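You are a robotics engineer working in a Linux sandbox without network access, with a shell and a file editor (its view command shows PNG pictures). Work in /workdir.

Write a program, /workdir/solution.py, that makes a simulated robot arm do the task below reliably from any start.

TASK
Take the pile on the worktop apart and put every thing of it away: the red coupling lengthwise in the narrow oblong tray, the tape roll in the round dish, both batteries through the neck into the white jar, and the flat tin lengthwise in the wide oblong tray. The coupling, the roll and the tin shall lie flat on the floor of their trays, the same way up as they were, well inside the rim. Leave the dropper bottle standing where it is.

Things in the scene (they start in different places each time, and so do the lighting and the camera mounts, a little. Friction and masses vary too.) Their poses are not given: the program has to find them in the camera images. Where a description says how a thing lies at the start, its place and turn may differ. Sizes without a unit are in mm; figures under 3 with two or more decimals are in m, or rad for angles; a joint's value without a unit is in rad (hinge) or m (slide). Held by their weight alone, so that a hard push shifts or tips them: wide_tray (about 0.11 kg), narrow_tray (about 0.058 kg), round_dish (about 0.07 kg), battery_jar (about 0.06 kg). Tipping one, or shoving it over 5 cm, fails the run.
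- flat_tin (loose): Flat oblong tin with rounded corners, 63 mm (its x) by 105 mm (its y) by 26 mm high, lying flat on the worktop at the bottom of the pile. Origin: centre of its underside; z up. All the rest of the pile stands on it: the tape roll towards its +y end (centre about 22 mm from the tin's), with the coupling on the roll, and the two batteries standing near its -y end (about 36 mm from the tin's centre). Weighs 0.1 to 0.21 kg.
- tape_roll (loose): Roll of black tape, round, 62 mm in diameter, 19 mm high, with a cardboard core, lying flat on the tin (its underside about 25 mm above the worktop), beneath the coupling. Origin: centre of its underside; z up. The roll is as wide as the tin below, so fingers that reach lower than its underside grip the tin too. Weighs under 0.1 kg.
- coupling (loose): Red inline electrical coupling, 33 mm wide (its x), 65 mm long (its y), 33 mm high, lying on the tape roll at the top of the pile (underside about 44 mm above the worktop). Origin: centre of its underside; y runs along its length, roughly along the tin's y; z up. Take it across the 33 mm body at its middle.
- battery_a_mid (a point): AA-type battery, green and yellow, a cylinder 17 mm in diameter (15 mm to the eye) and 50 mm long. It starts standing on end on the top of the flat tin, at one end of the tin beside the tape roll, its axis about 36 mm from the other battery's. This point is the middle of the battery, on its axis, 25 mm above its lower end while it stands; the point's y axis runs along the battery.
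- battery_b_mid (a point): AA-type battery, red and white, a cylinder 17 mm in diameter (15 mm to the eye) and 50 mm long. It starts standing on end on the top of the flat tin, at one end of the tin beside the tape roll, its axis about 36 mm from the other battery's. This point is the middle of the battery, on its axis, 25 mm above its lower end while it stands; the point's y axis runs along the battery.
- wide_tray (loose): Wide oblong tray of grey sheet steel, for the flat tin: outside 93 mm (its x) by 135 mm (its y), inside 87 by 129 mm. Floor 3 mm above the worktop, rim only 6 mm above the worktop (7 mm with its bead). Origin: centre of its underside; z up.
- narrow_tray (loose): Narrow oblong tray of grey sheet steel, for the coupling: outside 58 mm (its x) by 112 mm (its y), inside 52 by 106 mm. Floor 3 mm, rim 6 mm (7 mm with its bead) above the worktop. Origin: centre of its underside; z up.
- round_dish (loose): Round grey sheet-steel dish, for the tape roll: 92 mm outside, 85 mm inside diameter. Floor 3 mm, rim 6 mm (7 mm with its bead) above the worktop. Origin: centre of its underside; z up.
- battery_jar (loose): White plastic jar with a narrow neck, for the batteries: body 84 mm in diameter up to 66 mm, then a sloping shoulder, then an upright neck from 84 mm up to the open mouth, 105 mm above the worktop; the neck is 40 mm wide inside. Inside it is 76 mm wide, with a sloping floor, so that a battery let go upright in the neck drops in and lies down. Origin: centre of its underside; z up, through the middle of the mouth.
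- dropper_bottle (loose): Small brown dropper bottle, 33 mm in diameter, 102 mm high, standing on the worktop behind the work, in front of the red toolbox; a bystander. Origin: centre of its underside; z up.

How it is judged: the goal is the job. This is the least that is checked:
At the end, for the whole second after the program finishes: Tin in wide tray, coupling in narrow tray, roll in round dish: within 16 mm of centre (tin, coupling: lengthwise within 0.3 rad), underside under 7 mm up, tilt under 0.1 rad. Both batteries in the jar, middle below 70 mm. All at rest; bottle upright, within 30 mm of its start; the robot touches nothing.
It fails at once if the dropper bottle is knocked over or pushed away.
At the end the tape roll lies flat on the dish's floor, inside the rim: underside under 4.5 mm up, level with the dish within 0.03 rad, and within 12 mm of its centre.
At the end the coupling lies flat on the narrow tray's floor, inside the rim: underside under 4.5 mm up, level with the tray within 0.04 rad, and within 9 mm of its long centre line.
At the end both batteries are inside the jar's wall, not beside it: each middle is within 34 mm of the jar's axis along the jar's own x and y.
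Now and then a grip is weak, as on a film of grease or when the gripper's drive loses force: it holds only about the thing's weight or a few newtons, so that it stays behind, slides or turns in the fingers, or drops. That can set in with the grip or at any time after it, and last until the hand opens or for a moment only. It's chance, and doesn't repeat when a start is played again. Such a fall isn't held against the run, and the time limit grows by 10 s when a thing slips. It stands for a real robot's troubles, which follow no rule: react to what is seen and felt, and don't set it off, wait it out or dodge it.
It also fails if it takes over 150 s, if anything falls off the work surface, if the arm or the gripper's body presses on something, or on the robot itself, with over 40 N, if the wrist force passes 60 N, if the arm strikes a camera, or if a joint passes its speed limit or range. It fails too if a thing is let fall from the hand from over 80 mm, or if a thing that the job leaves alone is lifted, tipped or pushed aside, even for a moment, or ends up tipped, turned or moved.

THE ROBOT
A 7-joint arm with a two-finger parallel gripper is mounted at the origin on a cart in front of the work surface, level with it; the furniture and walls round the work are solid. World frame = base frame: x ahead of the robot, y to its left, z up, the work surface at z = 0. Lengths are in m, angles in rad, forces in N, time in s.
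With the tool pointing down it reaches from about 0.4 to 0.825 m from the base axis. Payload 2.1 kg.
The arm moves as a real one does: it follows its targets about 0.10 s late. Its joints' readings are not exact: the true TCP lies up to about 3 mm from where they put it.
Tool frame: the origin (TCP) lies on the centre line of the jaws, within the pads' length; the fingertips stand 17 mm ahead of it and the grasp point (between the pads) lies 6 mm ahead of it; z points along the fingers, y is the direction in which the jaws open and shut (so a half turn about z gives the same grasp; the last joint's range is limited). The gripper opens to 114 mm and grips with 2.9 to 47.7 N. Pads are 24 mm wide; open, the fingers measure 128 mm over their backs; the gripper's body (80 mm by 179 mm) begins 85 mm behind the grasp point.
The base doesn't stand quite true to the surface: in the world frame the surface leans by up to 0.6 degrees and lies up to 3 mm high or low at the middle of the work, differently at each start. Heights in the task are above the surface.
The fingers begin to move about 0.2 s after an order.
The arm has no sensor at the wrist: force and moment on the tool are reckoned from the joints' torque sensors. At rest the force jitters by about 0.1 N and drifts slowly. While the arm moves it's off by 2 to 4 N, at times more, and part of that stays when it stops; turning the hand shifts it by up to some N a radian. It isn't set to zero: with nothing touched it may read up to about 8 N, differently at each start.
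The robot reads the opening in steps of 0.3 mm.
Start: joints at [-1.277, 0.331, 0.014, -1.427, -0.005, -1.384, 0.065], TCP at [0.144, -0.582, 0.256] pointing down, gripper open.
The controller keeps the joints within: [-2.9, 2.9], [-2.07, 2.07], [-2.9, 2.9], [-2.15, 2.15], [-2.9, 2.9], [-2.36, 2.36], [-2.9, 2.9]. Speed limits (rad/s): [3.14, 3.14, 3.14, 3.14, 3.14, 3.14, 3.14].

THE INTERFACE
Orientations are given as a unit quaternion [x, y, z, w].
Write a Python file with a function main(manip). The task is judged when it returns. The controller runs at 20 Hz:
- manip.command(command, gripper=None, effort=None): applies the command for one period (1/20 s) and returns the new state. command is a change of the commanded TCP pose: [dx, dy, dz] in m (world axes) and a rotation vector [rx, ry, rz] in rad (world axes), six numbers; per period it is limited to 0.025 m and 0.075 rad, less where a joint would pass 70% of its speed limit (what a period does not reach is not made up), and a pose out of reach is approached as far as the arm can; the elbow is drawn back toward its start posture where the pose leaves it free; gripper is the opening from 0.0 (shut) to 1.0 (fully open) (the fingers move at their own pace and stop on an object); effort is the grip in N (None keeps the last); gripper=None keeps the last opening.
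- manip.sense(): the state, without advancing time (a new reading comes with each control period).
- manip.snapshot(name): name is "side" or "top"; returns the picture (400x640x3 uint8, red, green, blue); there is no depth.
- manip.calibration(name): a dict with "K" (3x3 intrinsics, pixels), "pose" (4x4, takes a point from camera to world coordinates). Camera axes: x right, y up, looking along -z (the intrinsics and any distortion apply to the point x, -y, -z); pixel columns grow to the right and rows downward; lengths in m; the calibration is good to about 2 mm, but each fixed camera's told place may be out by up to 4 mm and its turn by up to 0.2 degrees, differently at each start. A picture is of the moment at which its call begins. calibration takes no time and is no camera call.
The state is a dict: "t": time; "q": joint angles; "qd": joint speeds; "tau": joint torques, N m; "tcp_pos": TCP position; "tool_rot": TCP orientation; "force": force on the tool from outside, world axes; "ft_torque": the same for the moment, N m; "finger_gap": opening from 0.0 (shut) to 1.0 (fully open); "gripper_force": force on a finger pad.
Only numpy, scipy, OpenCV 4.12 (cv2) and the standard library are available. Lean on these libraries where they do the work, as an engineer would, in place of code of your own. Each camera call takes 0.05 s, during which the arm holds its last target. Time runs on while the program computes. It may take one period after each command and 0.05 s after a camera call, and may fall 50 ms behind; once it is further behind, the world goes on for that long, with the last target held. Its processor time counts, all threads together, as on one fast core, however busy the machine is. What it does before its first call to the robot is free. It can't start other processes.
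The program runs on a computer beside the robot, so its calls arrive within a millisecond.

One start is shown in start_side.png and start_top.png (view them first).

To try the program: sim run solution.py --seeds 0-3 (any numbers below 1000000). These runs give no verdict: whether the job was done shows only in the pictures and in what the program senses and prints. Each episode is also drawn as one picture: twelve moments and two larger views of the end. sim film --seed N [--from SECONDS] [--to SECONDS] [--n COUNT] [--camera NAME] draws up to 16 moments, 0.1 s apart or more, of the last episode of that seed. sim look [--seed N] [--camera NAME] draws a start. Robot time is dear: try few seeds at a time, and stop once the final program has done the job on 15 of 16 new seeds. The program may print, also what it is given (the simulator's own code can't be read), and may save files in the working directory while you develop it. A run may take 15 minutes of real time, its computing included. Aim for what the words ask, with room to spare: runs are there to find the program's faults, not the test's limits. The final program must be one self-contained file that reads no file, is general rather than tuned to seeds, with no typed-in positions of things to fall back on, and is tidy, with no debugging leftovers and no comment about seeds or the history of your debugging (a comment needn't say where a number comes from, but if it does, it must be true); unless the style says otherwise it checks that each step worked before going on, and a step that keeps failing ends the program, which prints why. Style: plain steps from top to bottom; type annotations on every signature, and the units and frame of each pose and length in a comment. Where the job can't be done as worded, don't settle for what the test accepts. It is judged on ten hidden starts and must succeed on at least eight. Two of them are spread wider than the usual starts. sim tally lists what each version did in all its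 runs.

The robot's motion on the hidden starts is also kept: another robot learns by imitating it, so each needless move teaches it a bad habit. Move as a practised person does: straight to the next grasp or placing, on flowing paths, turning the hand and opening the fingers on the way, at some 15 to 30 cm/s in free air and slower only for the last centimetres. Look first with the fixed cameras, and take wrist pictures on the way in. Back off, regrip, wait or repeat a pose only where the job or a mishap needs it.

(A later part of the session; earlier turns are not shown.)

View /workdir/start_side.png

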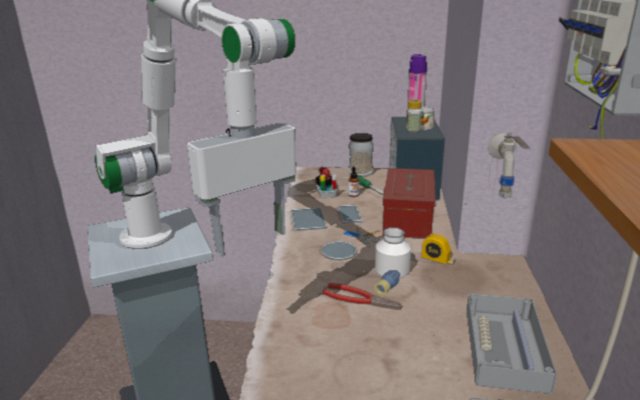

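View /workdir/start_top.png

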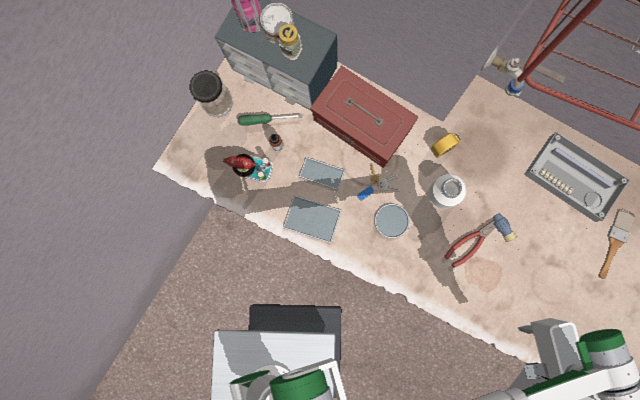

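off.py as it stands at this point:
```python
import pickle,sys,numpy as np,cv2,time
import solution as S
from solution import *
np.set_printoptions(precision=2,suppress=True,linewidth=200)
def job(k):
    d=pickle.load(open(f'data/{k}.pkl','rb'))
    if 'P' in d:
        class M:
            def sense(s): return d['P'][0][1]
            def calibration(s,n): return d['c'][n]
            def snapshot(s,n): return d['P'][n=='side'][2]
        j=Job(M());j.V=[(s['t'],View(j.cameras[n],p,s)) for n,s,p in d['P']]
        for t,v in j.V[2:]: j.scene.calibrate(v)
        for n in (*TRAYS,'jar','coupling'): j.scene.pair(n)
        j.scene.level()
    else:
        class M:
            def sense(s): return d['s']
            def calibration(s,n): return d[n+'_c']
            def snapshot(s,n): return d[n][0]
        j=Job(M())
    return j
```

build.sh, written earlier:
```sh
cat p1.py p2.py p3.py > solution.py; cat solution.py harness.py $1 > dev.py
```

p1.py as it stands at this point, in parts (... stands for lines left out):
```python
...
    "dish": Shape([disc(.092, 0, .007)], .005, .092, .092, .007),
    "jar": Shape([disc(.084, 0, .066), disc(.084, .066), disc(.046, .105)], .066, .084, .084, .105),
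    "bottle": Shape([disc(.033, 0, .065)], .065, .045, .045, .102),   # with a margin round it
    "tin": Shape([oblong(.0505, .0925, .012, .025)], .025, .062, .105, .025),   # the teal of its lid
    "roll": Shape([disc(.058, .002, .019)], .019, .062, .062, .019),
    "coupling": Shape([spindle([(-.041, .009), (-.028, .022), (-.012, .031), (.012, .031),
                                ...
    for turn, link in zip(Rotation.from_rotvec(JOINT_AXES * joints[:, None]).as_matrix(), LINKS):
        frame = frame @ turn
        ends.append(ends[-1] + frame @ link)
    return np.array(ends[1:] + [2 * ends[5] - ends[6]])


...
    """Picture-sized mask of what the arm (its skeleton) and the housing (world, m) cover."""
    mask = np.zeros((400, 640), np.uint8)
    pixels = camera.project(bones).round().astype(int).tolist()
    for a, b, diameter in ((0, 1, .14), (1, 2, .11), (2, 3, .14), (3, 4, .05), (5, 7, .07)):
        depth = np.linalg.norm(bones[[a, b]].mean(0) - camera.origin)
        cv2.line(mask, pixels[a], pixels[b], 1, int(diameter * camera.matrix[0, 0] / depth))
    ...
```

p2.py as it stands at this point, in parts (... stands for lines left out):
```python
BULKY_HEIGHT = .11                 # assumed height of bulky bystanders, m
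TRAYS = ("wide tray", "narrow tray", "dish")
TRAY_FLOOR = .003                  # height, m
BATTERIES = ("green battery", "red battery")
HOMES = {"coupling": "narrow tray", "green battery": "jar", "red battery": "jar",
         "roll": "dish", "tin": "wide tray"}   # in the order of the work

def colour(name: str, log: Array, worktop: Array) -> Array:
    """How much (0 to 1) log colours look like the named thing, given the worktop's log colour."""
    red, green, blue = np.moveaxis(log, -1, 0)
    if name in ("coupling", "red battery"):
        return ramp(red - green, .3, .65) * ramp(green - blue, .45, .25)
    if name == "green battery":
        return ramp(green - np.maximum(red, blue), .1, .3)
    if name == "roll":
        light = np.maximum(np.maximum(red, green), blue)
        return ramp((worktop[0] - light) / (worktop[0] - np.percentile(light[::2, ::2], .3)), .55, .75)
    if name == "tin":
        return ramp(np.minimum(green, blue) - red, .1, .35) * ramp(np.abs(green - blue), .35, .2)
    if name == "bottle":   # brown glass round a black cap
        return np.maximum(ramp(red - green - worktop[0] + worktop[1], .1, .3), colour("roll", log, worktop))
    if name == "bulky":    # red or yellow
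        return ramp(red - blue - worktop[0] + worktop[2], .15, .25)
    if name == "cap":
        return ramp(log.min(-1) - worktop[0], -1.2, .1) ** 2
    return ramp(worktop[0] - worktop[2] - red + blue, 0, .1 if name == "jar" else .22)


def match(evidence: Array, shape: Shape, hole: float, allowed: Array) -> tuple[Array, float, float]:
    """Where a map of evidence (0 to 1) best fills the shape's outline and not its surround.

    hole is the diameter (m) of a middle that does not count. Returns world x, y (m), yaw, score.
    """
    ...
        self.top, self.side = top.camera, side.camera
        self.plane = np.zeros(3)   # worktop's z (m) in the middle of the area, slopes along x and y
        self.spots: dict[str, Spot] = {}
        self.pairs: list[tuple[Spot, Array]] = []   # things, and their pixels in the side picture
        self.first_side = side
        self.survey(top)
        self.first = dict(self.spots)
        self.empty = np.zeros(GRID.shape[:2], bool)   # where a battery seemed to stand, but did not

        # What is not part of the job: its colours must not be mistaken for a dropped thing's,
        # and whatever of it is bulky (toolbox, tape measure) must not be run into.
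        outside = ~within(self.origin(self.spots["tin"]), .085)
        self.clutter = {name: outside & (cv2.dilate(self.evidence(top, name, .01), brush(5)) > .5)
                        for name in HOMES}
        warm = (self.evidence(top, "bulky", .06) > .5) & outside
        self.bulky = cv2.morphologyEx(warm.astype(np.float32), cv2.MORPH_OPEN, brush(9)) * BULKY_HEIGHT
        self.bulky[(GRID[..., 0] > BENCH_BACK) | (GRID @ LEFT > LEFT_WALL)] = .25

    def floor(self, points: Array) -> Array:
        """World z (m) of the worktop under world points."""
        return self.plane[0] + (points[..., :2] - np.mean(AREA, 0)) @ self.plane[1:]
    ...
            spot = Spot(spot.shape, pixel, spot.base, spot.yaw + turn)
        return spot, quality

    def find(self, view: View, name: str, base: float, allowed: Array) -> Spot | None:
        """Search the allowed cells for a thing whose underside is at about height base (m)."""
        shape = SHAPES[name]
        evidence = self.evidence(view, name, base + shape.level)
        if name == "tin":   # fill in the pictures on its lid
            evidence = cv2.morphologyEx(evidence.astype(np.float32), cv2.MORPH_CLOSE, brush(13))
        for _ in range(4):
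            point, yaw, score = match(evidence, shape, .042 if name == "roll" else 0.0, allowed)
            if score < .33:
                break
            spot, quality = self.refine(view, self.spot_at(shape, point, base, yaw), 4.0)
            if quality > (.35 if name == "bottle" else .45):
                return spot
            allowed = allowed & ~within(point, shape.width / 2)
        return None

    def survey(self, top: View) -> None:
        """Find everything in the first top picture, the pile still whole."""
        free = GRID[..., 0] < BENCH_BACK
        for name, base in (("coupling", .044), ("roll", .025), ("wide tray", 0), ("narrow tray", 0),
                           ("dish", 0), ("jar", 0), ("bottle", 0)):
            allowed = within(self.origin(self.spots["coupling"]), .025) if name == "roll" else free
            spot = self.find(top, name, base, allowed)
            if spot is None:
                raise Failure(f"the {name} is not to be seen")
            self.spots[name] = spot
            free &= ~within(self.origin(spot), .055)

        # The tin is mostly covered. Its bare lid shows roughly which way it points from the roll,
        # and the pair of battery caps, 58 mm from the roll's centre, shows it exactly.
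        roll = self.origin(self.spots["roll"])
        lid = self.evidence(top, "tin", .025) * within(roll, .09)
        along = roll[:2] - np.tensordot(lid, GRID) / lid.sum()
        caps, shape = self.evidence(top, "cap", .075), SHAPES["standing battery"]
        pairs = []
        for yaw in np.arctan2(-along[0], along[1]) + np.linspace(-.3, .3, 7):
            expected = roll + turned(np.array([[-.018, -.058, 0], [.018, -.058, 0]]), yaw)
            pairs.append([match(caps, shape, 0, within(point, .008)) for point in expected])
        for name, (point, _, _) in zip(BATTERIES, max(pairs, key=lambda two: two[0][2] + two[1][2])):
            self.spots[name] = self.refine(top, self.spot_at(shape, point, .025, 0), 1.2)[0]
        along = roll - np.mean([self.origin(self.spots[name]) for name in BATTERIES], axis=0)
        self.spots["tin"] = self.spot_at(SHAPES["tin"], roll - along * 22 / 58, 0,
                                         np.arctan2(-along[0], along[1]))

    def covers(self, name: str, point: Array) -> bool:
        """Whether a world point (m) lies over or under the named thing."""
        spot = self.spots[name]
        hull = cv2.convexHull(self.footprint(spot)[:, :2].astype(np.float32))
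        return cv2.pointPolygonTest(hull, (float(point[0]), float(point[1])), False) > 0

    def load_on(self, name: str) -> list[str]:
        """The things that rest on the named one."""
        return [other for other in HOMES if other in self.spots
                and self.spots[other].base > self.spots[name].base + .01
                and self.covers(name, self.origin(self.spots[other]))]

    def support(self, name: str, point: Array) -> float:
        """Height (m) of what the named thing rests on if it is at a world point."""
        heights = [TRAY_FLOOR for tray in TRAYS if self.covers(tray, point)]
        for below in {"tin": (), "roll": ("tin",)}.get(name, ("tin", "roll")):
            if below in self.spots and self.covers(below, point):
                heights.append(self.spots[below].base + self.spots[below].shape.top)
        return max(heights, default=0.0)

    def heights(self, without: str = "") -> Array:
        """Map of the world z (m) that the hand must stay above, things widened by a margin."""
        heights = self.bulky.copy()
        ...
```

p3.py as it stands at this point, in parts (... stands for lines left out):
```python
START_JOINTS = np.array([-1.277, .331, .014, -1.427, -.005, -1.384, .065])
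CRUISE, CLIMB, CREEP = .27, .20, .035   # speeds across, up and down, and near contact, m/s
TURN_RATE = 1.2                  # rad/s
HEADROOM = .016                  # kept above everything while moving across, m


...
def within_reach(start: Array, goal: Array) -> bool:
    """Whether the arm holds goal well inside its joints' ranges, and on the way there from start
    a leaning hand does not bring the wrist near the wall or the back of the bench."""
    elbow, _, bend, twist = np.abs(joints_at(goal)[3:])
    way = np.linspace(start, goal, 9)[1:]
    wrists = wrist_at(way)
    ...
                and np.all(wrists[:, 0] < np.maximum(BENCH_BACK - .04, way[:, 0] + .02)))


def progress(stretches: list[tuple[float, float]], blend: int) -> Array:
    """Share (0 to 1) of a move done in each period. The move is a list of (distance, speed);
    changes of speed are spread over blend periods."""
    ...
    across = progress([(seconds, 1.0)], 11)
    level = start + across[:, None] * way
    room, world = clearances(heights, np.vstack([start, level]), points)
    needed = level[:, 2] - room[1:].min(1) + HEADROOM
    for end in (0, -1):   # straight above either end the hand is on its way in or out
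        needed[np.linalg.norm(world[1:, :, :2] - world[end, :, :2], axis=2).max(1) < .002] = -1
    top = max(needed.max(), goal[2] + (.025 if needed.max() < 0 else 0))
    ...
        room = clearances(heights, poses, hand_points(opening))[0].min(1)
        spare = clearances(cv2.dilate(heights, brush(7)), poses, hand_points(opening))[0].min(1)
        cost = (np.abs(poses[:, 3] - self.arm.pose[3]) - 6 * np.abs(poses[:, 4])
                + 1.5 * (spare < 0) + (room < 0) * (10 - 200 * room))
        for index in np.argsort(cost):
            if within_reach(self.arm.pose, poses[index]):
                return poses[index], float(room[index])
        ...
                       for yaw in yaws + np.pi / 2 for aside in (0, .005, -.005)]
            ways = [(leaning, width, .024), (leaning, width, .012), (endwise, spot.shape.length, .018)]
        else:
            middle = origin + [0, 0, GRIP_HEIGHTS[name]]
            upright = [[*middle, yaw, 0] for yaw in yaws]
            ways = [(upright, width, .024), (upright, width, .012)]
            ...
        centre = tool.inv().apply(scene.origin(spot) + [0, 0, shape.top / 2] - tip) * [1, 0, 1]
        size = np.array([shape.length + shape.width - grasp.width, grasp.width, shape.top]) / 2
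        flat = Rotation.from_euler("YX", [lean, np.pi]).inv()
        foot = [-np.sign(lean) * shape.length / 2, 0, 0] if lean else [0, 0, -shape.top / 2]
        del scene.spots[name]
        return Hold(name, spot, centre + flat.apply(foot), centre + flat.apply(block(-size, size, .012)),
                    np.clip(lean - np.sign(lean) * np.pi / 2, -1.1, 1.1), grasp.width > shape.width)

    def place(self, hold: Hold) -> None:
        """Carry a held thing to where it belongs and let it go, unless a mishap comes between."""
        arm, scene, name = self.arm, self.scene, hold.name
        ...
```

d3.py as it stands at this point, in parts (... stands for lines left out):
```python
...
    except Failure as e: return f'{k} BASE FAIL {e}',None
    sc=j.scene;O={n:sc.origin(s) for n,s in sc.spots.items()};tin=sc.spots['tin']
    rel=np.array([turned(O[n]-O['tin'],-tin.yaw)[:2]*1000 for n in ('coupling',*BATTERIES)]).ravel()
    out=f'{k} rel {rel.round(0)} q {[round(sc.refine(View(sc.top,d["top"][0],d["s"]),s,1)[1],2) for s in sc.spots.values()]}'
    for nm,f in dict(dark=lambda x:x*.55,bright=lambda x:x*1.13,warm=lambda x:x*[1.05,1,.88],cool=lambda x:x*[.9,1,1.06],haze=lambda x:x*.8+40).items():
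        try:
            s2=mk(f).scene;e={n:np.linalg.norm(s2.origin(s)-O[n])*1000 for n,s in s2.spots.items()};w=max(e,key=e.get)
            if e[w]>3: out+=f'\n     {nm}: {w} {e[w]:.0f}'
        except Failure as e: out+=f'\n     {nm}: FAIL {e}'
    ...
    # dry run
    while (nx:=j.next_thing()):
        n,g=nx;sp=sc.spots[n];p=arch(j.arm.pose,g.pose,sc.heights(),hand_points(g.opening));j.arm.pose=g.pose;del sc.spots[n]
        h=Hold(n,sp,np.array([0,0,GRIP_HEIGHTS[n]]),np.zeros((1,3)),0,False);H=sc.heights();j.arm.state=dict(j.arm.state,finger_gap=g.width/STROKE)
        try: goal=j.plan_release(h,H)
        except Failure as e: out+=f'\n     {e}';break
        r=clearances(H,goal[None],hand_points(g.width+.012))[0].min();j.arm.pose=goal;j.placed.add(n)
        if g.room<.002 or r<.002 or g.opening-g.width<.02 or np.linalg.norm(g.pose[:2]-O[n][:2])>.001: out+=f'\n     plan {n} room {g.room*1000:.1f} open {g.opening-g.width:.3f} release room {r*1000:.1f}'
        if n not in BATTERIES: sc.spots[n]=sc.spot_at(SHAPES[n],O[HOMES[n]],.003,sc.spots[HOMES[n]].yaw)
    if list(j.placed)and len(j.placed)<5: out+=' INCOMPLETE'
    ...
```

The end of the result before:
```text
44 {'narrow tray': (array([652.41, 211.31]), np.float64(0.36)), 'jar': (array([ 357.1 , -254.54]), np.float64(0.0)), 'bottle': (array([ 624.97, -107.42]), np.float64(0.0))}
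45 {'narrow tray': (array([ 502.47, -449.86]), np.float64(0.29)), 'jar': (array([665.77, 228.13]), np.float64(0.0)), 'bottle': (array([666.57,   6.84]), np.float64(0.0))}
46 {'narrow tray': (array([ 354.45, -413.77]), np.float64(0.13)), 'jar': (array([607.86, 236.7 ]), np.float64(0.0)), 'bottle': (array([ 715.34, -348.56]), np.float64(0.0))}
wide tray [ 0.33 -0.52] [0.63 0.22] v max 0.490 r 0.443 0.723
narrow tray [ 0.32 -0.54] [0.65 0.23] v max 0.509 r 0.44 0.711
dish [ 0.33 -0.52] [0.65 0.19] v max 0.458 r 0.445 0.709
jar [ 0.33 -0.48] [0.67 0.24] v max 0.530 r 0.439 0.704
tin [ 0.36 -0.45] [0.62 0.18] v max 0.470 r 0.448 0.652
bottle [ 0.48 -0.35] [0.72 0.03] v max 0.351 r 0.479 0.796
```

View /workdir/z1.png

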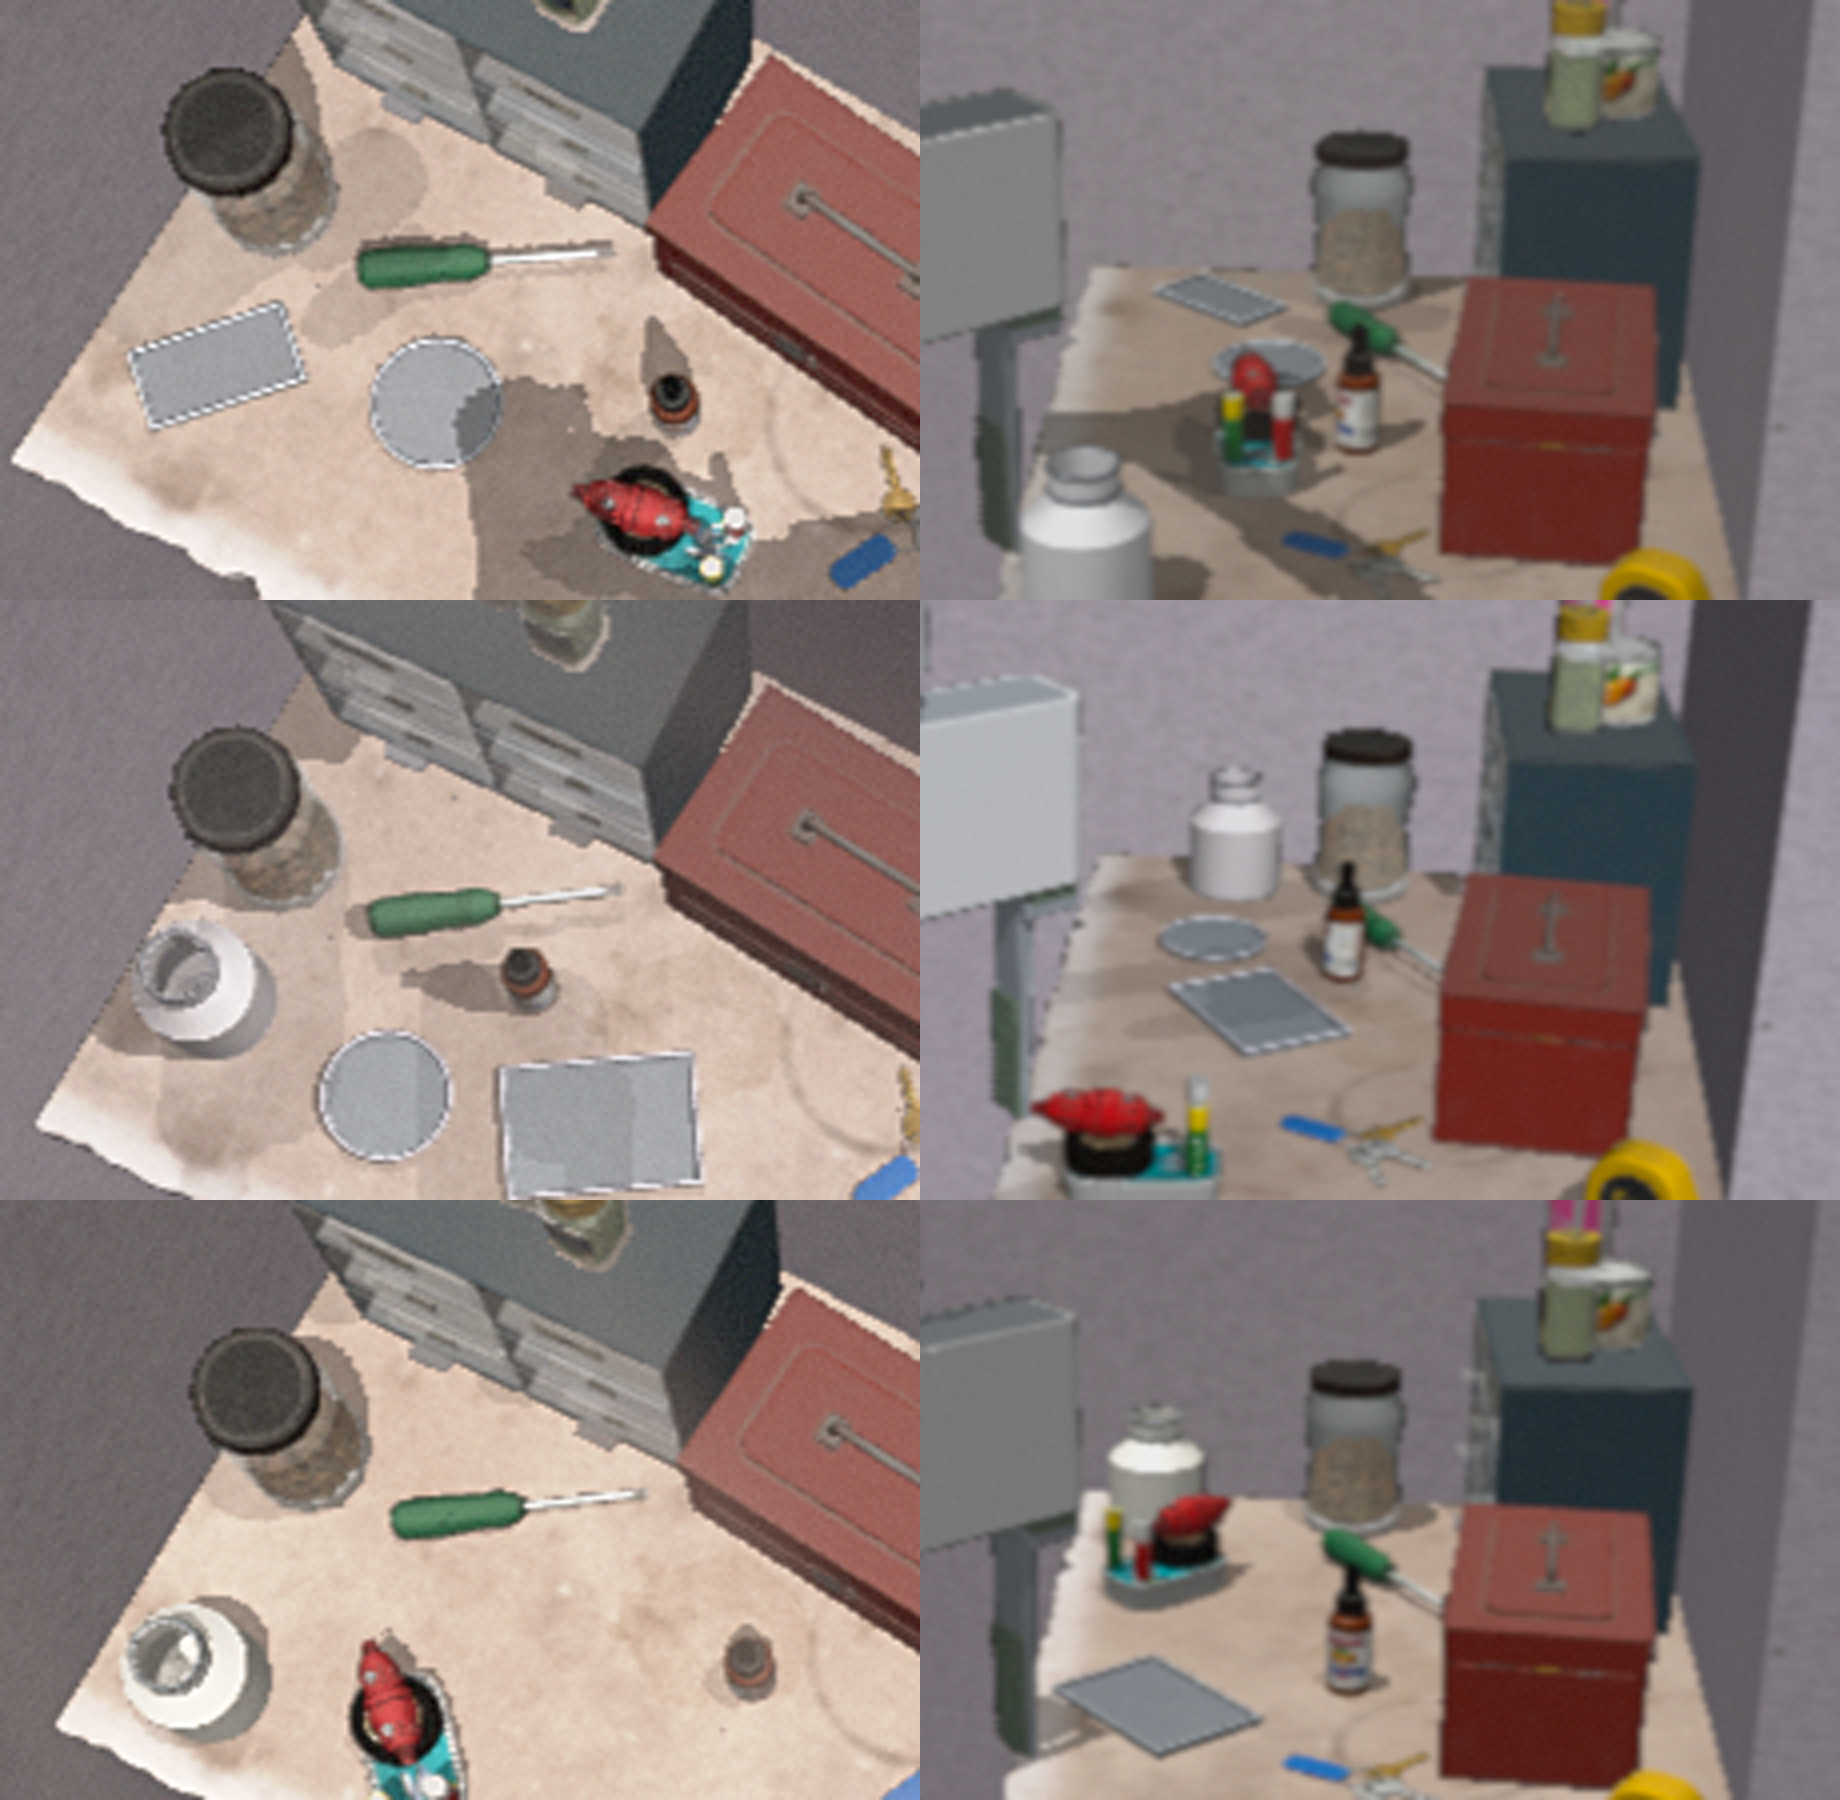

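```bash
cd /workdir; cat > d5.py <<'E'
from off import *
d=pickle.load(open('data/r331004.pkl','rb'))
for l in d['L']:
    if 36.8<l['t']<37.35 or 46.4<l['t']<46.8:
        b=skeleton(l['q']);print('%.2f'%l['t'],l['force'],'v of bones',(b[:,:2]@LEFT*1000).round(0),(b[4]-b[5])/.036)
# bench's left edge and the glass jar, from many starts
E=[];T=[];acc=0
for k in range(48):
    d=pickle.load(open(f'data/g{k}.pkl','rb'));c=Camera(d['top_c']);im=d['top'][0].astype('f4')
    u=np.array([.866,-.5]);row=[]
    for a in(.36,.42,.72):
        vs=np.arange(.57,.65,.0005);P=np.c_[a*u+vs[:,None]*LEFT,vs*0];x=sample(im,c.project(P)[None])[0,:,0];row.append(vs[3+np.argmin(x[6:]-x[:-6])])
    E.append(row)
print(np.percentile(E,[10,50,90],axis=0)*1000)
d=pickle.load(open('data/g46.pkl','rb'));ct,cs=Camera(d['top_c']),Camera(d['side_c'])
def tri(a,b):
    r=least_squares(lambda p:np.r_[ct.project(p)-a,cs.project(p)-b],[.7,0,.1]);return r.x*1000
f=lambda x,y:np.array([x/4+140-.4,(y-1200)/4+50-.4]);g=lambda x,y:np.array([(x-920)/4+250-.4,(y-1200)/4+100-.4])
print('glass lid',tri(f(255,1388),g(1354,1370)),'toolbox corner',tri(f(688,1462),g(1460,1508)))
E
python3 d5.py
```

```text
36.83 [-1.51  0.47 -2.63] v of bones [  0.  33. 195. 176. 546. 552. 452. 540.] [-0.79  0.28 -0.54]
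36.88 [-2.16  1.3  -2.94] v of bones [  0.  31. 203. 184. 555. 562. 459. 548.] [-0.8   0.25 -0.55]
36.92 [-11.87  -6.83   1.94] v of bones [  0.  30. 208. 190. 560. 568. 458. 553.] [-0.8   0.23 -0.55]
36.98 [-8.75 -7.49 -0.36] v of bones [  0.  30. 212. 194. 562. 570. 457. 555.] [-0.8   0.23 -0.56]
37.02 [-5.55 -6.56  0.66] v of bones [  0.  29. 216. 197. 563. 571. 456. 556.] [-0.8   0.22 -0.56]
37.08 [-9.42 -9.35  2.21] v of bones [  0.  29. 219. 200. 564. 571. 456. 556.] [-0.8   0.22 -0.56]
37.12 [-11.63 -12.13   3.25] v of bones [  0.  28. 222. 204. 564. 572. 455. 557.] [-0.8   0.21 -0.56]
37.17 [-7.48 -7.33  5.39] v of bones [  0.  28. 226. 207. 564. 572. 455. 556.] [-0.8   0.21 -0.56]
37.23 [-15.4   -5.04  14.8 ] v of bones [  0.  28. 229. 209. 564. 573. 454. 556.] [-0.8   0.19 -0.57]
37.27 [-9.27 -6.84 15.25] v of bones [  0.  27. 230. 211. 564. 573. 454. 555.] [-0.8   0.19 -0.57]
37.33 [ -5.9  -10.03   3.92] v of bones [  0.  27. 230. 210. 564. 573. 454. 556.] [-0.8   0.2  -0.57]
46.42 [-1.2   0.56 -2.42] v of bones [  0.  29. 199. 180. 547. 553. 459. 540.] [-0.79  0.24 -0.56]
46.48 [-5.   -2.91  1.25] v of bones [  0.  28. 205. 186. 553. 560. 463. 545.] [-0.79  0.22 -0.57]
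46.52 [-10.74  -6.59  -0.84] v of bones [  0.  28. 208. 190. 555. 563. 461. 548.] [-0.79  0.21 -0.57]
46.58 [-4.32 -1.54 -0.31] v of bones [  0.  27. 212. 193. 556. 564. 460. 548.] [-0.79  0.21 -0.58]
46.62 [-3.63 -2.84  0.09] v of bones [  0.  27. 215. 196. 556. 564. 460. 548.] [-0.79  0.2  -0.58]
46.67 [-7.16 -6.67  1.29] v of bones [  0.  27. 219. 200. 557. 565. 460. 549.] [-0.79  0.2  -0.57]
46.73 [-5.9  -3.76  2.65] v of bones [  0.  26. 223. 204. 557. 565. 459. 548.] [-0.8   0.19 -0.57]
46.77 [-14.84  -8.67  14.75] v of bones [  0.  26. 226. 207. 557. 566. 458. 548.] [-0.8   0.17 -0.58]
[[591.35 591.35 590.35]
 [597.   597.   617.  ]
 [603.5  603.5  623.3 ]]
glass lid [767.43 168.73 146.09] toolbox corner [720.89 -99.08 115.58]
```

```bash
cd /workdir; python3 - <<'E'
s=open('p1.py').read()
s=s.replace('''    "tin": Shape(''','''    "glass jar": Shape([disc(.080, .146)], .146, .095, .095, .150),   # its dark lid; likewise
    "tin": Shape(''')
s=s.replace("2 * ends[5] - ends[6]","ends[5] + 1.5 * (ends[5] - ends[6])")
s=s.replace("(5, 7, .07)","(5, 7, .062)")
open('p1.py','w').write(s)
s=open('p2.py').read()
a=s.index('AREA = ');b=s.index('TRAYS = ')
s=s[:a]+'''AREA = ((.26, -.66), (.83, .35))   # corners (x, y) of the part of the bench that is searched, m
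CELL = .003                        # cell size of the maps of it, m
GRID = np.stack(np.meshgrid(*(np.arange(a, b, CELL) for a, b in zip(*AREA)), indexing="ij"), -1)
LEFT = np.array([.5, .866])        # world direction (x, y) along the bench, to its left end
BACK = np.array([.866, -.5])       # world direction (x, y) across the bench, to its back
LEFT_WALL = .60                    # distance of the wall from the base, along LEFT, m
FURNITURE = (.75, .66)             # tall furniture stands beyond both this x and this far BACK, m
BULKY_HEIGHT = .118                # assumed for bulky bystanders (toolbox, tape measure), m
'''+s[b:]
a=s.index('    red, green, blue = np.moveaxis');b=s.index('def match(')
s=s[:a]+'''    red, green, blue = np.moveaxis(log, -1, 0)
    redness = red - green - (worktop[0] - worktop[1])
    warmth = red - blue - (worktop[0] - worktop[2])
    darkness = ramp(worktop[0] - np.maximum(np.maximum(red, green), blue), .3, 1.2)
    if name in ("coupling", "red battery"):
        return ramp(redness, .15, .45) * ramp(green - blue, .45, .25)
    if name == "green battery":
        return ramp(green - np.maximum(red, blue), .08, .25)
    if name == "tin":
        return ramp(np.minimum(green, blue) - red, .05, .3) * ramp(np.abs(green - blue), .35, .2)
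    if name in ("roll", "glass jar"):
        return darkness
    if name == "bottle":   # brown glass round a black cap
        return np.maximum(ramp(redness, .05, .25), darkness * ramp(redness, -.3, -.15))
    if name == "bulky":    # red or yellow
        return np.maximum(ramp(redness, .1, .2), ramp(warmth, .2, .3))
    if name == "cap":
        return ramp(log.min(-1) - worktop[0], -1.2, .1) ** 2
    return ramp(-warmth, 0, .1 if name == "jar" else .2)   # white plastic, grey steel


'''+s[b:]
a=s.index('        self.first_side = side');b=s.index('    def floor(')
s=s[:a]+'''        self.empty = np.zeros(GRID.shape[:2], bool)  # where a battery seemed to stand, but did not
        self.first_side = side
        self.survey(top)
        self.survey_pile(top)
        self.survey_bystanders(top, side)
        self.first = dict(self.spots)

'''+s[b:]
s=s.replace("        self.pairs: list[tuple[Spot, Array]] = []   #","        self.pairs: list[tuple[Spot, Array]] = []    #")
s=s.replace("    def find(self, view: View, name: str, base: float, allowed: Array) -> Spot | None:\n        \"\"\"Search the allowed cells for a thing whose underside is at about height base (m).\"\"\"","    def find(self, view: View, name: str, base: float, allowed: Array, least: float = .3) -> Spot | None:\n        \"\"\"Search the allowed cells for a thing whose underside is at about height base (m).\n\n        Its colour must match with a score of least or more, and its outline must fit.\n        \"\"\"")
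s=s.replace("if score < .33:","if score < least:").replace('if quality > (.35 if name == "bottle" else .45):','if quality > .48:')
a=s.index('    def survey(');b=s.index('    def covers(')
s=s[:a]+'''    def survey(self, top: View) -> None:
        """Find the coupling on the roll, the trays and the jar in the first top picture."""
        free = GRID[..., 0] < FURNITURE[0]
        for name, base in (("coupling", .044), ("roll", .025), *((name, 0) for name in (*TRAYS, "jar"))):
            allowed = within(self.origin(self.spots["coupling"]), .02) if name == "roll" else free
            spot = self.find(top, name, base, allowed, least=.1)
            if spot is None:
                raise Failure(f"the {name} is not to be seen")
            self.spots[name] = spot
            free &= ~within(self.origin(spot), .055)

    def survey_pile(self, top: View) -> None:
        """Find the tin by the bare end of its lid beside the roll, and the batteries on that end."""
        roll = self.origin(self.spots["roll"])
        lid = self.evidence(top, "tin", .025) * within(roll, .09)
        if lid.sum() < 20:
            raise Failure("the tin is not to be seen under the roll")
        along = roll[:2] - np.tensordot(lid, GRID) / lid.sum()
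        fits = [self.refine(top, self.spot_at(SHAPES["tin"], roll - turned(ROLL_ON_TIN, yaw), 0, yaw), 2.0)
                for yaw in np.arctan2(-along[0], along[1]) + np.array([-.2, 0, .2])]
        yaw = max(fits, key=lambda fit: fit[1])[0].yaw
        tin = roll - turned(ROLL_ON_TIN, yaw)
        self.spots["tin"] = self.spot_at(SHAPES["tin"], tin, 0, yaw)
        caps, shape = self.evidence(top, "cap", .075), SHAPES["standing battery"]
        for name, expected in zip(BATTERIES, tin + turned(BATTERIES_ON_TIN, yaw)):
            point, _, _ = match(caps, shape, 0, within(expected, .009))
            self.spots[name] = self.refine(top, self.spot_at(shape, point, .025, 0), 1.2)[0]

    def survey_bystanders(self, top: View, side: View) -> None:
        """Map what is not part of the job: it must be neither run into nor taken for a dropped thing."""
        outside = ~within(self.origin(self.spots["tin"]), .075)
        self.clutter = {name: outside & (cv2.dilate(self.evidence(top, name, .01), brush(5)) > .6)
                        for name in HOMES}
        bright = (self.evidence(top, "bulky", .06) > .5).astype(np.float32) * outside
        toolbox = cv2.dilate(cv2.morphologyEx(bright, cv2.MORPH_OPEN, brush(17)), brush(11)) > 0
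        self.bulky = cv2.morphologyEx(bright, cv2.MORPH_OPEN, brush(10)) * BULKY_HEIGHT
        self.bulky[(GRID @ LEFT > LEFT_WALL) | (GRID[..., 0] > FURNITURE[0]) & (GRID @ BACK > FURNITURE[1])] = .3

        # Glare or shadows can disguise the bottle from above; the side camera sees its black cap.
        cap = cv2.dilate(self.evidence(side, "roll", .085), brush(7))
        brown = self.evidence(top, "bottle", .065, ("coupling", "roll", "tin")) * (.4 + .6 * cap)
        point, _, score = match(brown, SHAPES["bottle"], 0, ~toolbox & (GRID[..., 0] < FURNITURE[0]))
        if score < .15:
            raise Failure("the dropper bottle is not to be seen")
        self.spots["bottle"] = self.spot_at(SHAPES["bottle"], point, 0, 0)
        if glass := self.find(top, "glass jar", 0, GRID[..., 0] > FURNITURE[0] - .05, least=.15):
            self.spots["glass jar"] = glass

'''+s[b:]
s=s.replace('BATTERIES = (','''ROLL_ON_TIN = np.array([0, .022, 0])   # the pile as described, in the tin's frame, m
BATTERIES_ON_TIN = np.array([[-.018, -.036, 0], [.018, -.036, 0]])
BATTERIES = (''')
open('p2.py','w').write(s)

s=open('p3.py').read()
a=s.index('    elbow, _, bend, twist');b=s.index('def progress')
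s=s[:a]+'''    joints = joints_at(goal)
    elbow, _, bend, twist = np.abs(joints[3:])
    steep = abs(goal[4]) > .4
    way = np.linspace(start, goal, 9)[1:]
    wrists = wrist_at(way)
    return bool(.45 < elbow < (2.08 if steep else 2.3) and .55 < bend < 2.15
                and twist < (2.7 if steep else 2.55)
                and skeleton(joints)[7, :2] @ LEFT < LEFT_WALL - .03
                and np.all(wrists[:, :2] @ LEFT < np.maximum(LEFT_WALL - .12, way[:, :2] @ LEFT + .02))
                and np.all(wrists[:, 0] < np.maximum(FURNITURE[0] - .045, way[:, 0] + .02)))


'''+s[b:]
s=s.replace('''                + 1.5 * (spare < 0) + (room < 0) * (10 - 200 * room))''','''                + 1.5 * (spare < 0) + (room < 0) * (10 - 200 * room)
                + 40 * np.maximum(0, wrist_at(poses)[:, :2] @ LEFT - (LEFT_WALL - .12)))''')
a=s.index('            middle = origin + [0, 0, GRIP');b=s.index('            if name == "tin":\n                ways')
s=s[:a]+'''            # To work near the wall the hand leans a little, so that the wrist stays off it.
            home = self.scene.origin(self.scene.spots[HOMES[name]])
            lean = (max(origin[:2] @ LEFT, home[:2] @ LEFT) - (LEFT_WALL - .12)) / .25
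            leans = (lean, -lean) if lean > .08 else (0.0,)
            middle = origin + [0, 0, GRIP_HEIGHTS[name] + PAD * leans[0] / 2]
            ways = [([[*middle + turned(np.array([end * share * spot.shape.length, 0, 0]), yaw), yaw, lean]
                      for yaw in yaws for lean in leans for end in ((-1, 1) if share else (0,))], width, extra)
                    for share, extra in ((0, .024), (0, .012), (.14, .014), (.28, .014))
                    if not (share and spot.shape.round)]
'''+s[b:]
a=s.index('        foot = [-np.sign(lean)');b=s.index('    def place(')
s=s[:a]+'''        interim, foot = grasp.width > shape.width, [0, 0, -shape.top / 2]
        if shape is SHAPES["lying battery"] and not interim:   # its far end is to go down
            foot = [-np.sign(lean) * shape.length / 2, 0, 0]
            lean = np.clip(lean - np.sign(lean) * np.pi / 2, -1.1, 1.1)
        del scene.spots[name]
        return Hold(name, spot, centre + flat.apply(foot), centre + flat.apply(block(-size, size, .012)),
                    lean, interim)

'''+s[b:]
s=s.replace("    needed = level[:, 2] - room[1:].min(1) + HEADROOM\n","    needed = level[:, 2] - np.minimum(room[1:], world[1:, :, 2] - LOW_CLUTTER).min(1) + HEADROOM\n")
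s=s.replace("HEADROOM = ","LOW_CLUTTER = .025               # z up to which keys, pliers and the like are not mapped, m\nHEADROOM = ")
open('p3.py','w').write(s)
s=open('d3.py').read()
s=s.replace("np.zeros((1,3)),0,False)","np.zeros((1,3)),g.pose[4],False)").replace("if g.room<.002 or","if g.pose[4] or g.room<.002 or").replace("release room {r*1000:.1f}","release room {r*1000:.1f} lean {g.pose[4]:.2f} motor {skeleton(joints_at(goal))[7,:2]@LEFT:.3f}")
s=s.replace("haze=lambda x:x*.8+40)","haze=lambda x:x*.8+40,glare=lambda x:x*.62+88)").replace(" q {[round(sc.refine(View(sc.top,d[\"top\"][0],d[\"s\"]),s,1)[1],2) for s in sc.spots.values()]}"," bottle {O[\"bottle\"][:2]} glass {O.get(\"glass jar\",np.zeros(2))[:2]}")
s=s.replace("e={n:np.linalg.norm(s2.origin(s)-O[n])*1000 for n,s in s2.spots.items()}","e={n:np.linalg.norm(s2.origin(s2.spots[n])-O[n])*1000/(2 if n in('bottle','glass jar') else 1) if n in s2.spots else 99 for n in O}")
open('d3.py','w').write(s)
E
sh build.sh; python3 d3.py; cat > d6.py <<'E'
from off import *
T=[]
for k in(16,17,20):
    d=pickle.load(open(f'data/g{k}.pkl','rb'));P=np.array([.45,-.56,0.02])
    T.append(np.vstack([cv2.resize(cv2.getRectSubPix(d[n][0],(100,80),tuple(Camera(d[n+'_c']).project(P).round())),None,fx=6,fy=6,interpolation=cv2.INTER_CUBIC) for n in('top','side')]))
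cv2.imwrite('z2.png',np.hstack(T)[...,::-1])
E
python3 d6.py
```

View /workdir/z2.png

```text
0 rel [  4.  28. -14. -36.  23. -37.] bottle [0.66 0.02] glass [0.77 0.18]
     glare: FAIL the dropper bottle is not to be seen
     plan roll room 7.0 open 0.024 release room 2.0 lean 0.00 motor 0.316
1 rel [ -0.  23. -14. -38.  22. -37.] bottle [ 0.58 -0.15] glass [0.77 0.18]
     glare: bottle 177
     plan roll room 7.0 open 0.024 release room 2.0 lean 0.00 motor 0.334
2 rel [ -1.  24. -22. -36.  16. -38.] bottle [ 0.63 -0.14] glass [0.77 0.18]
     cool: green battery 3
     glare: glass jar 99
3 rel [  0.  27. -21. -36.  16. -39.] bottle [ 0.58 -0.11] glass [0.77 0.17]
     glare: FAIL the dropper bottle is not to be seen
4 rel [  4.  25. -25. -29.   9. -38.] bottle [ 0.67 -0.06] glass [0.76 0.17]
     glare: glass jar 99
     plan green battery room 1.4 open 0.024 release room 3.0 lean 0.00 motor -0.019
5 rel [ -3.  29. -19. -36.  16. -36.] bottle [ 0.63 -0.13] glass [0.72 0.14]
     bright: wide tray 3
     glare: FAIL the jar is not to be seen
     plan tin room 12.0 open 0.011 release room 15.0 lean 0.00 motor -0.111
6 rel [ -3.  28. -10. -35.  27. -33.] bottle [ 0.66 -0.1 ] glass [0.77 0.17]
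     glare: FAIL the roll is not to be seen
7 rel [ -1.  29. -20. -34.  15. -34.] bottle [ 0.58 -0.18] glass [0.73 0.15]
     glare: glass jar 99
     plan tin room 12.0 open 0.024 release room -25.0 lean 0.00 motor 0.509
8 rel [  1.  29. -23. -33.  12. -35.] bottle [ 0.64 -0.06] glass [0.76 0.17]
     glare: glass jar 99
9 rel [  0.  24. -22. -35.  16. -41.] bottle [ 0.63 -0.13] glass [0.77 0.18]
     cool: glass jar 99
     glare: FAIL the dropper bottle is not to be seen
10 rel [ -1.  27. -20. -37.  19. -37.] bottle [ 0.67 -0.03] glass [0.77 0.18]
     glare: FAIL the dropper bottle is not to be seen
11 rel [  3.  29. -23. -31.  15. -36.] bottle [ 0.65 -0.07] glass [0.76 0.17]
     warm: green battery 39
     glare: FAIL the dropper bottle is not to be seen
12 rel [ -6.  25. -23. -34.  12. -37.] bottle [ 0.58 -0.15] glass [0.76 0.17]
     dark: glass jar 99
     bright: green battery 3
     warm: glass jar 99
     cool: green battery 4
     haze: glass jar 99
     glare: FAIL the roll is not to be seen
13 rel [  4.  26. -13. -35.  22. -36.] bottle [ 0.61 -0.13] glass [0.76 0.18]
     glare: glass jar 99
14 rel [ -4.  27. -13. -32.  23. -33.] bottle [ 0.64 -0.11] glass [0.77 0.18]
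     glare: FAIL the dropper bottle is not to be seen
15 rel [ -5.  26. -15. -34.  19. -31.] bottle [ 0.63 -0.11] glass [0.76 0.18]
     cool: green battery 24
     glare: glass jar 99
16 rel [  1.  22. -15. -40.  20. -38.] bottle [ 0.57 -0.13] glass [0.76 0.18]
     glare: FAIL the dropper bottle is not to be seen
     plan roll room 7.0 open 0.024 release room 2.0 lean 0.00 motor 0.378
17 rel [  0.  28. -16. -35.  21. -34.] bottle [ 0.59 -0.09] glass [0.74 0.16]
     bright: FAIL the jar is not to be seen
     haze: glass jar 20
     glare: FAIL the jar is not to be seen
     plan tin room 12.0 open 0.024 release room -25.0 lean 0.00 motor 0.546
18 rel [  3.  27. -25. -31.  11. -35.] bottle [ 0.6  -0.15] glass [0.77 0.17]
     glare: FAIL the jar is not to be seen
19 rel [ -2.  26. -20. -35.  17. -36.] bottle [ 0.6 -0.1] glass [0.76 0.17]
     glare: glass jar 99
20 rel [  2.  27. -16. -36.  21. -38.] bottle [ 0.49 -0.01] glass [0.76 0.17]
     bright: FAIL the jar is not to be seen
     glare: bottle 250
     plan green battery room 19.8 open 0.024 release room 3.0 lean 0.14 motor 0.531
     plan red battery room 18.2 open 0.024 release room 3.0 lean 0.14 motor 0.531
21 rel [  0.  26. -12. -41.  24. -34.] bottle [ 0.65 -0.1 ] glass [0.76 0.17]
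     glare: glass jar 99
22 rel [ -1.  27. -22. -35.  14. -35.] bottle [ 0.59 -0.09] glass [0.76 0.18]
     glare: FAIL the dropper bottle is not to be seen
23 rel [ -3.  24. -12. -36.  19. -35.] bottle [ 0.58 -0.16] glass [0.77 0.17]
     glare: FAIL the dropper bottle is not to be seen
24 rel [  2.  24. -20. -35.  13. -38.] bottle [ 0.63 -0.12] glass [0.76 0.18]
     glare: glass jar 99
     plan tin room 12.0 open 0.014 release room 8.0 lean 0.00 motor 0.266
25 rel [ -0.  30. -11. -35.  24. -32.] bottle [ 0.61 -0.09] glass [0.77 0.18]
     glare: FAIL the dropper bottle is not to be seen
     plan tin room 12.0 open 0.024 release room -25.0 lean 0.00 motor 0.547
26 rel [ -1.  27.  -8. -37.  24. -34.] bottle [ 0.56 -0.13] glass [0.76 0.17]
     bright: glass jar 20
     cool: tin 3
     glare: glass jar 99
27 rel [  4.  23. -13. -38.  24. -37.] bottle [ 0.57 -0.13] glass [0.76 0.17]
     cool: glass jar 99
     glare: glass jar 99
     plan coupling room 7.4 open 0.024 release room 2.8 lean -0.10 motor 0.534
28 rel [  2.  28. -12. -37.  23. -35.] bottle [0.48 0.03] glass [0.76 0.18]
     glare: FAIL the jar is not to be seen
29 rel [ -6.  26. -11. -39.  24. -35.] bottle [ 0.66 -0.07] glass [0.77 0.18]
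     cool: red battery 34
     glare: FAIL the dropper bottle is not to be seen
     plan tin room 12.0 open 0.012 release room 8.0 lean 0.00 motor 0.478
30 rel [  2.  23. -23. -35.  12. -40.] bottle [ 0.56 -0.12] glass [0.76 0.18]
     glare: FAIL the dropper bottle is not to be seen
     plan green battery room 20.7 open 0.024 release room 3.0 lean -0.18 motor 0.522
     plan red battery room 36.9 open 0.024 release room 3.0 lean 0.18 motor 0.533
     plan roll room 7.0 open 0.024 release room 2.0 lean 0.00 motor -0.037
31 rel [ -1.  28. -21. -33.  16. -37.] bottle [ 0.61 -0.08] glass [0.77 0.18]
     glare: glass jar 99
32 rel [ -0.  26. -14. -39.  23. -34.] bottle [ 0.59 -0.19] glass [0.72 0.14]
     bright: wide tray 3
     cool: green battery 3
     haze: glass jar 25
     glare: glass jar 99
     plan tin room 12.0 open 0.011 release room 15.0 lean 0.00 motor -0.145
33 rel [ -1.  26. -24. -37.  10. -38.] bottle [ 0.67 -0.01] glass [0.76 0.17]
     glare: FAIL the dropper bottle is not to be seen
34 rel [ -0.  27.  -9. -40.  23. -37.] bottle [ 0.53 -0.16] glass [0.76 0.17]
     haze: bottle 128
     glare: FAIL the roll is not to be seen
35 rel [  1.  27. -23. -30.  13. -38.] bottle [ 0.49 -0.16] glass [0.77 0.18]
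     dark: tin 4
     cool: tin 4
     haze: tin 4
     glare: FAIL the dropper bottle is not to be seen
36 rel [ -0.  28. -14. -30.  22. -34.] bottle [ 0.65 -0.11] glass [0.77 0.17]
     bright: green battery 4
     cool: green battery 4
     haze: green battery 4
     glare: FAIL the dropper bottle is not to be seen
37 rel [ -1.  28. -17. -34.  20. -37.] bottle [ 0.63 -0.09] glass [0.72 0.13]
     bright: FAIL the jar is not to be seen
     warm: FAIL the jar is not to be seen
     haze: glass jar 99
     glare: FAIL the roll is not to be seen
38 rel [ -4.  26. -15. -36.  18. -35.] bottle [ 0.61 -0.14] glass [0.77 0.17]
     glare: glass jar 99
39 rel [  0.  26. -16. -37.  21. -39.] bottle [ 0.65 -0.1 ] glass [0.76 0.18]
     warm: green battery 5
     glare: FAIL the dropper bottle is not to be seen
40 rel [  1.  23. -15. -36.  21. -36.] bottle [ 0.59 -0.08] glass [0.76 0.18]
     glare: glass jar 99
     plan coupling room 7.5 open 0.024 release room -3.2 lean -0.09 motor 0.541
41 rel [ -5.  27. -15. -37.  20. -35.] bottle [ 0.65 -0.1 ] glass [0.77 0.18]
     glare: FAIL the dropper bottle is not to be seen
42 rel [ -4.  26.  -9. -37.  27. -32.] bottle [ 0.59 -0.12] glass [0.77 0.18]
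     glare: glass jar 99
43 rel [  2.  25. -12. -39.  26. -35.] bottle [ 0.64 -0.12] glass [0. 0.]
     plan roll room 7.0 open 0.024 release room 2.0 lean 0.00 motor -0.020
44 rel [ -4.  23. -21. -36.  14. -38.] bottle [ 0.62 -0.11] glass [0.77 0.18]
     glare: FAIL the dropper bottle is not to be seen
     plan coupling room 7.3 open 0.024 release room -33.1 lean -0.12 motor 0.547
     plan tin room 12.0 open 0.012 release room 7.0 lean 0.00 motor -0.022
45 rel [ -3.  28. -11. -34.  23. -34.] bottle [0.67 0.01] glass [0.77 0.18]
     glare: FAIL the jar is not to be seen
     plan green battery room 18.4 open 0.024 release room 3.0 lean 0.20 motor 0.518
     plan red battery room 17.8 open 0.024 release room 3.0 lean 0.20 motor 0.518
46 rel [  3.  27. -14. -36.  21. -35.] bottle [ 0.61 -0.13] glass [0.76 0.17]
     haze: bottle 74
     glare: FAIL the dropper bottle is not to be seen
     plan green battery room 19.7 open 0.024 release room 3.0 lean 0.12 motor 0.534
     plan red battery room 21.1 open 0.024 release room 3.0 lean 0.12 motor 0.534
47 rel [  2.  25. -23. -32.  11. -39.] bottle [ 0.59 -0.1 ] glass [0.76 0.17]
     glare: FAIL the dropper bottle is not to be seen
     plan green battery room 18.2 open 0.024 release room 3.0 lean 0.14 motor 0.530
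     plan red battery room 37.2 open 0.024 release room 3.0 lean 0.14 motor 0.530
```

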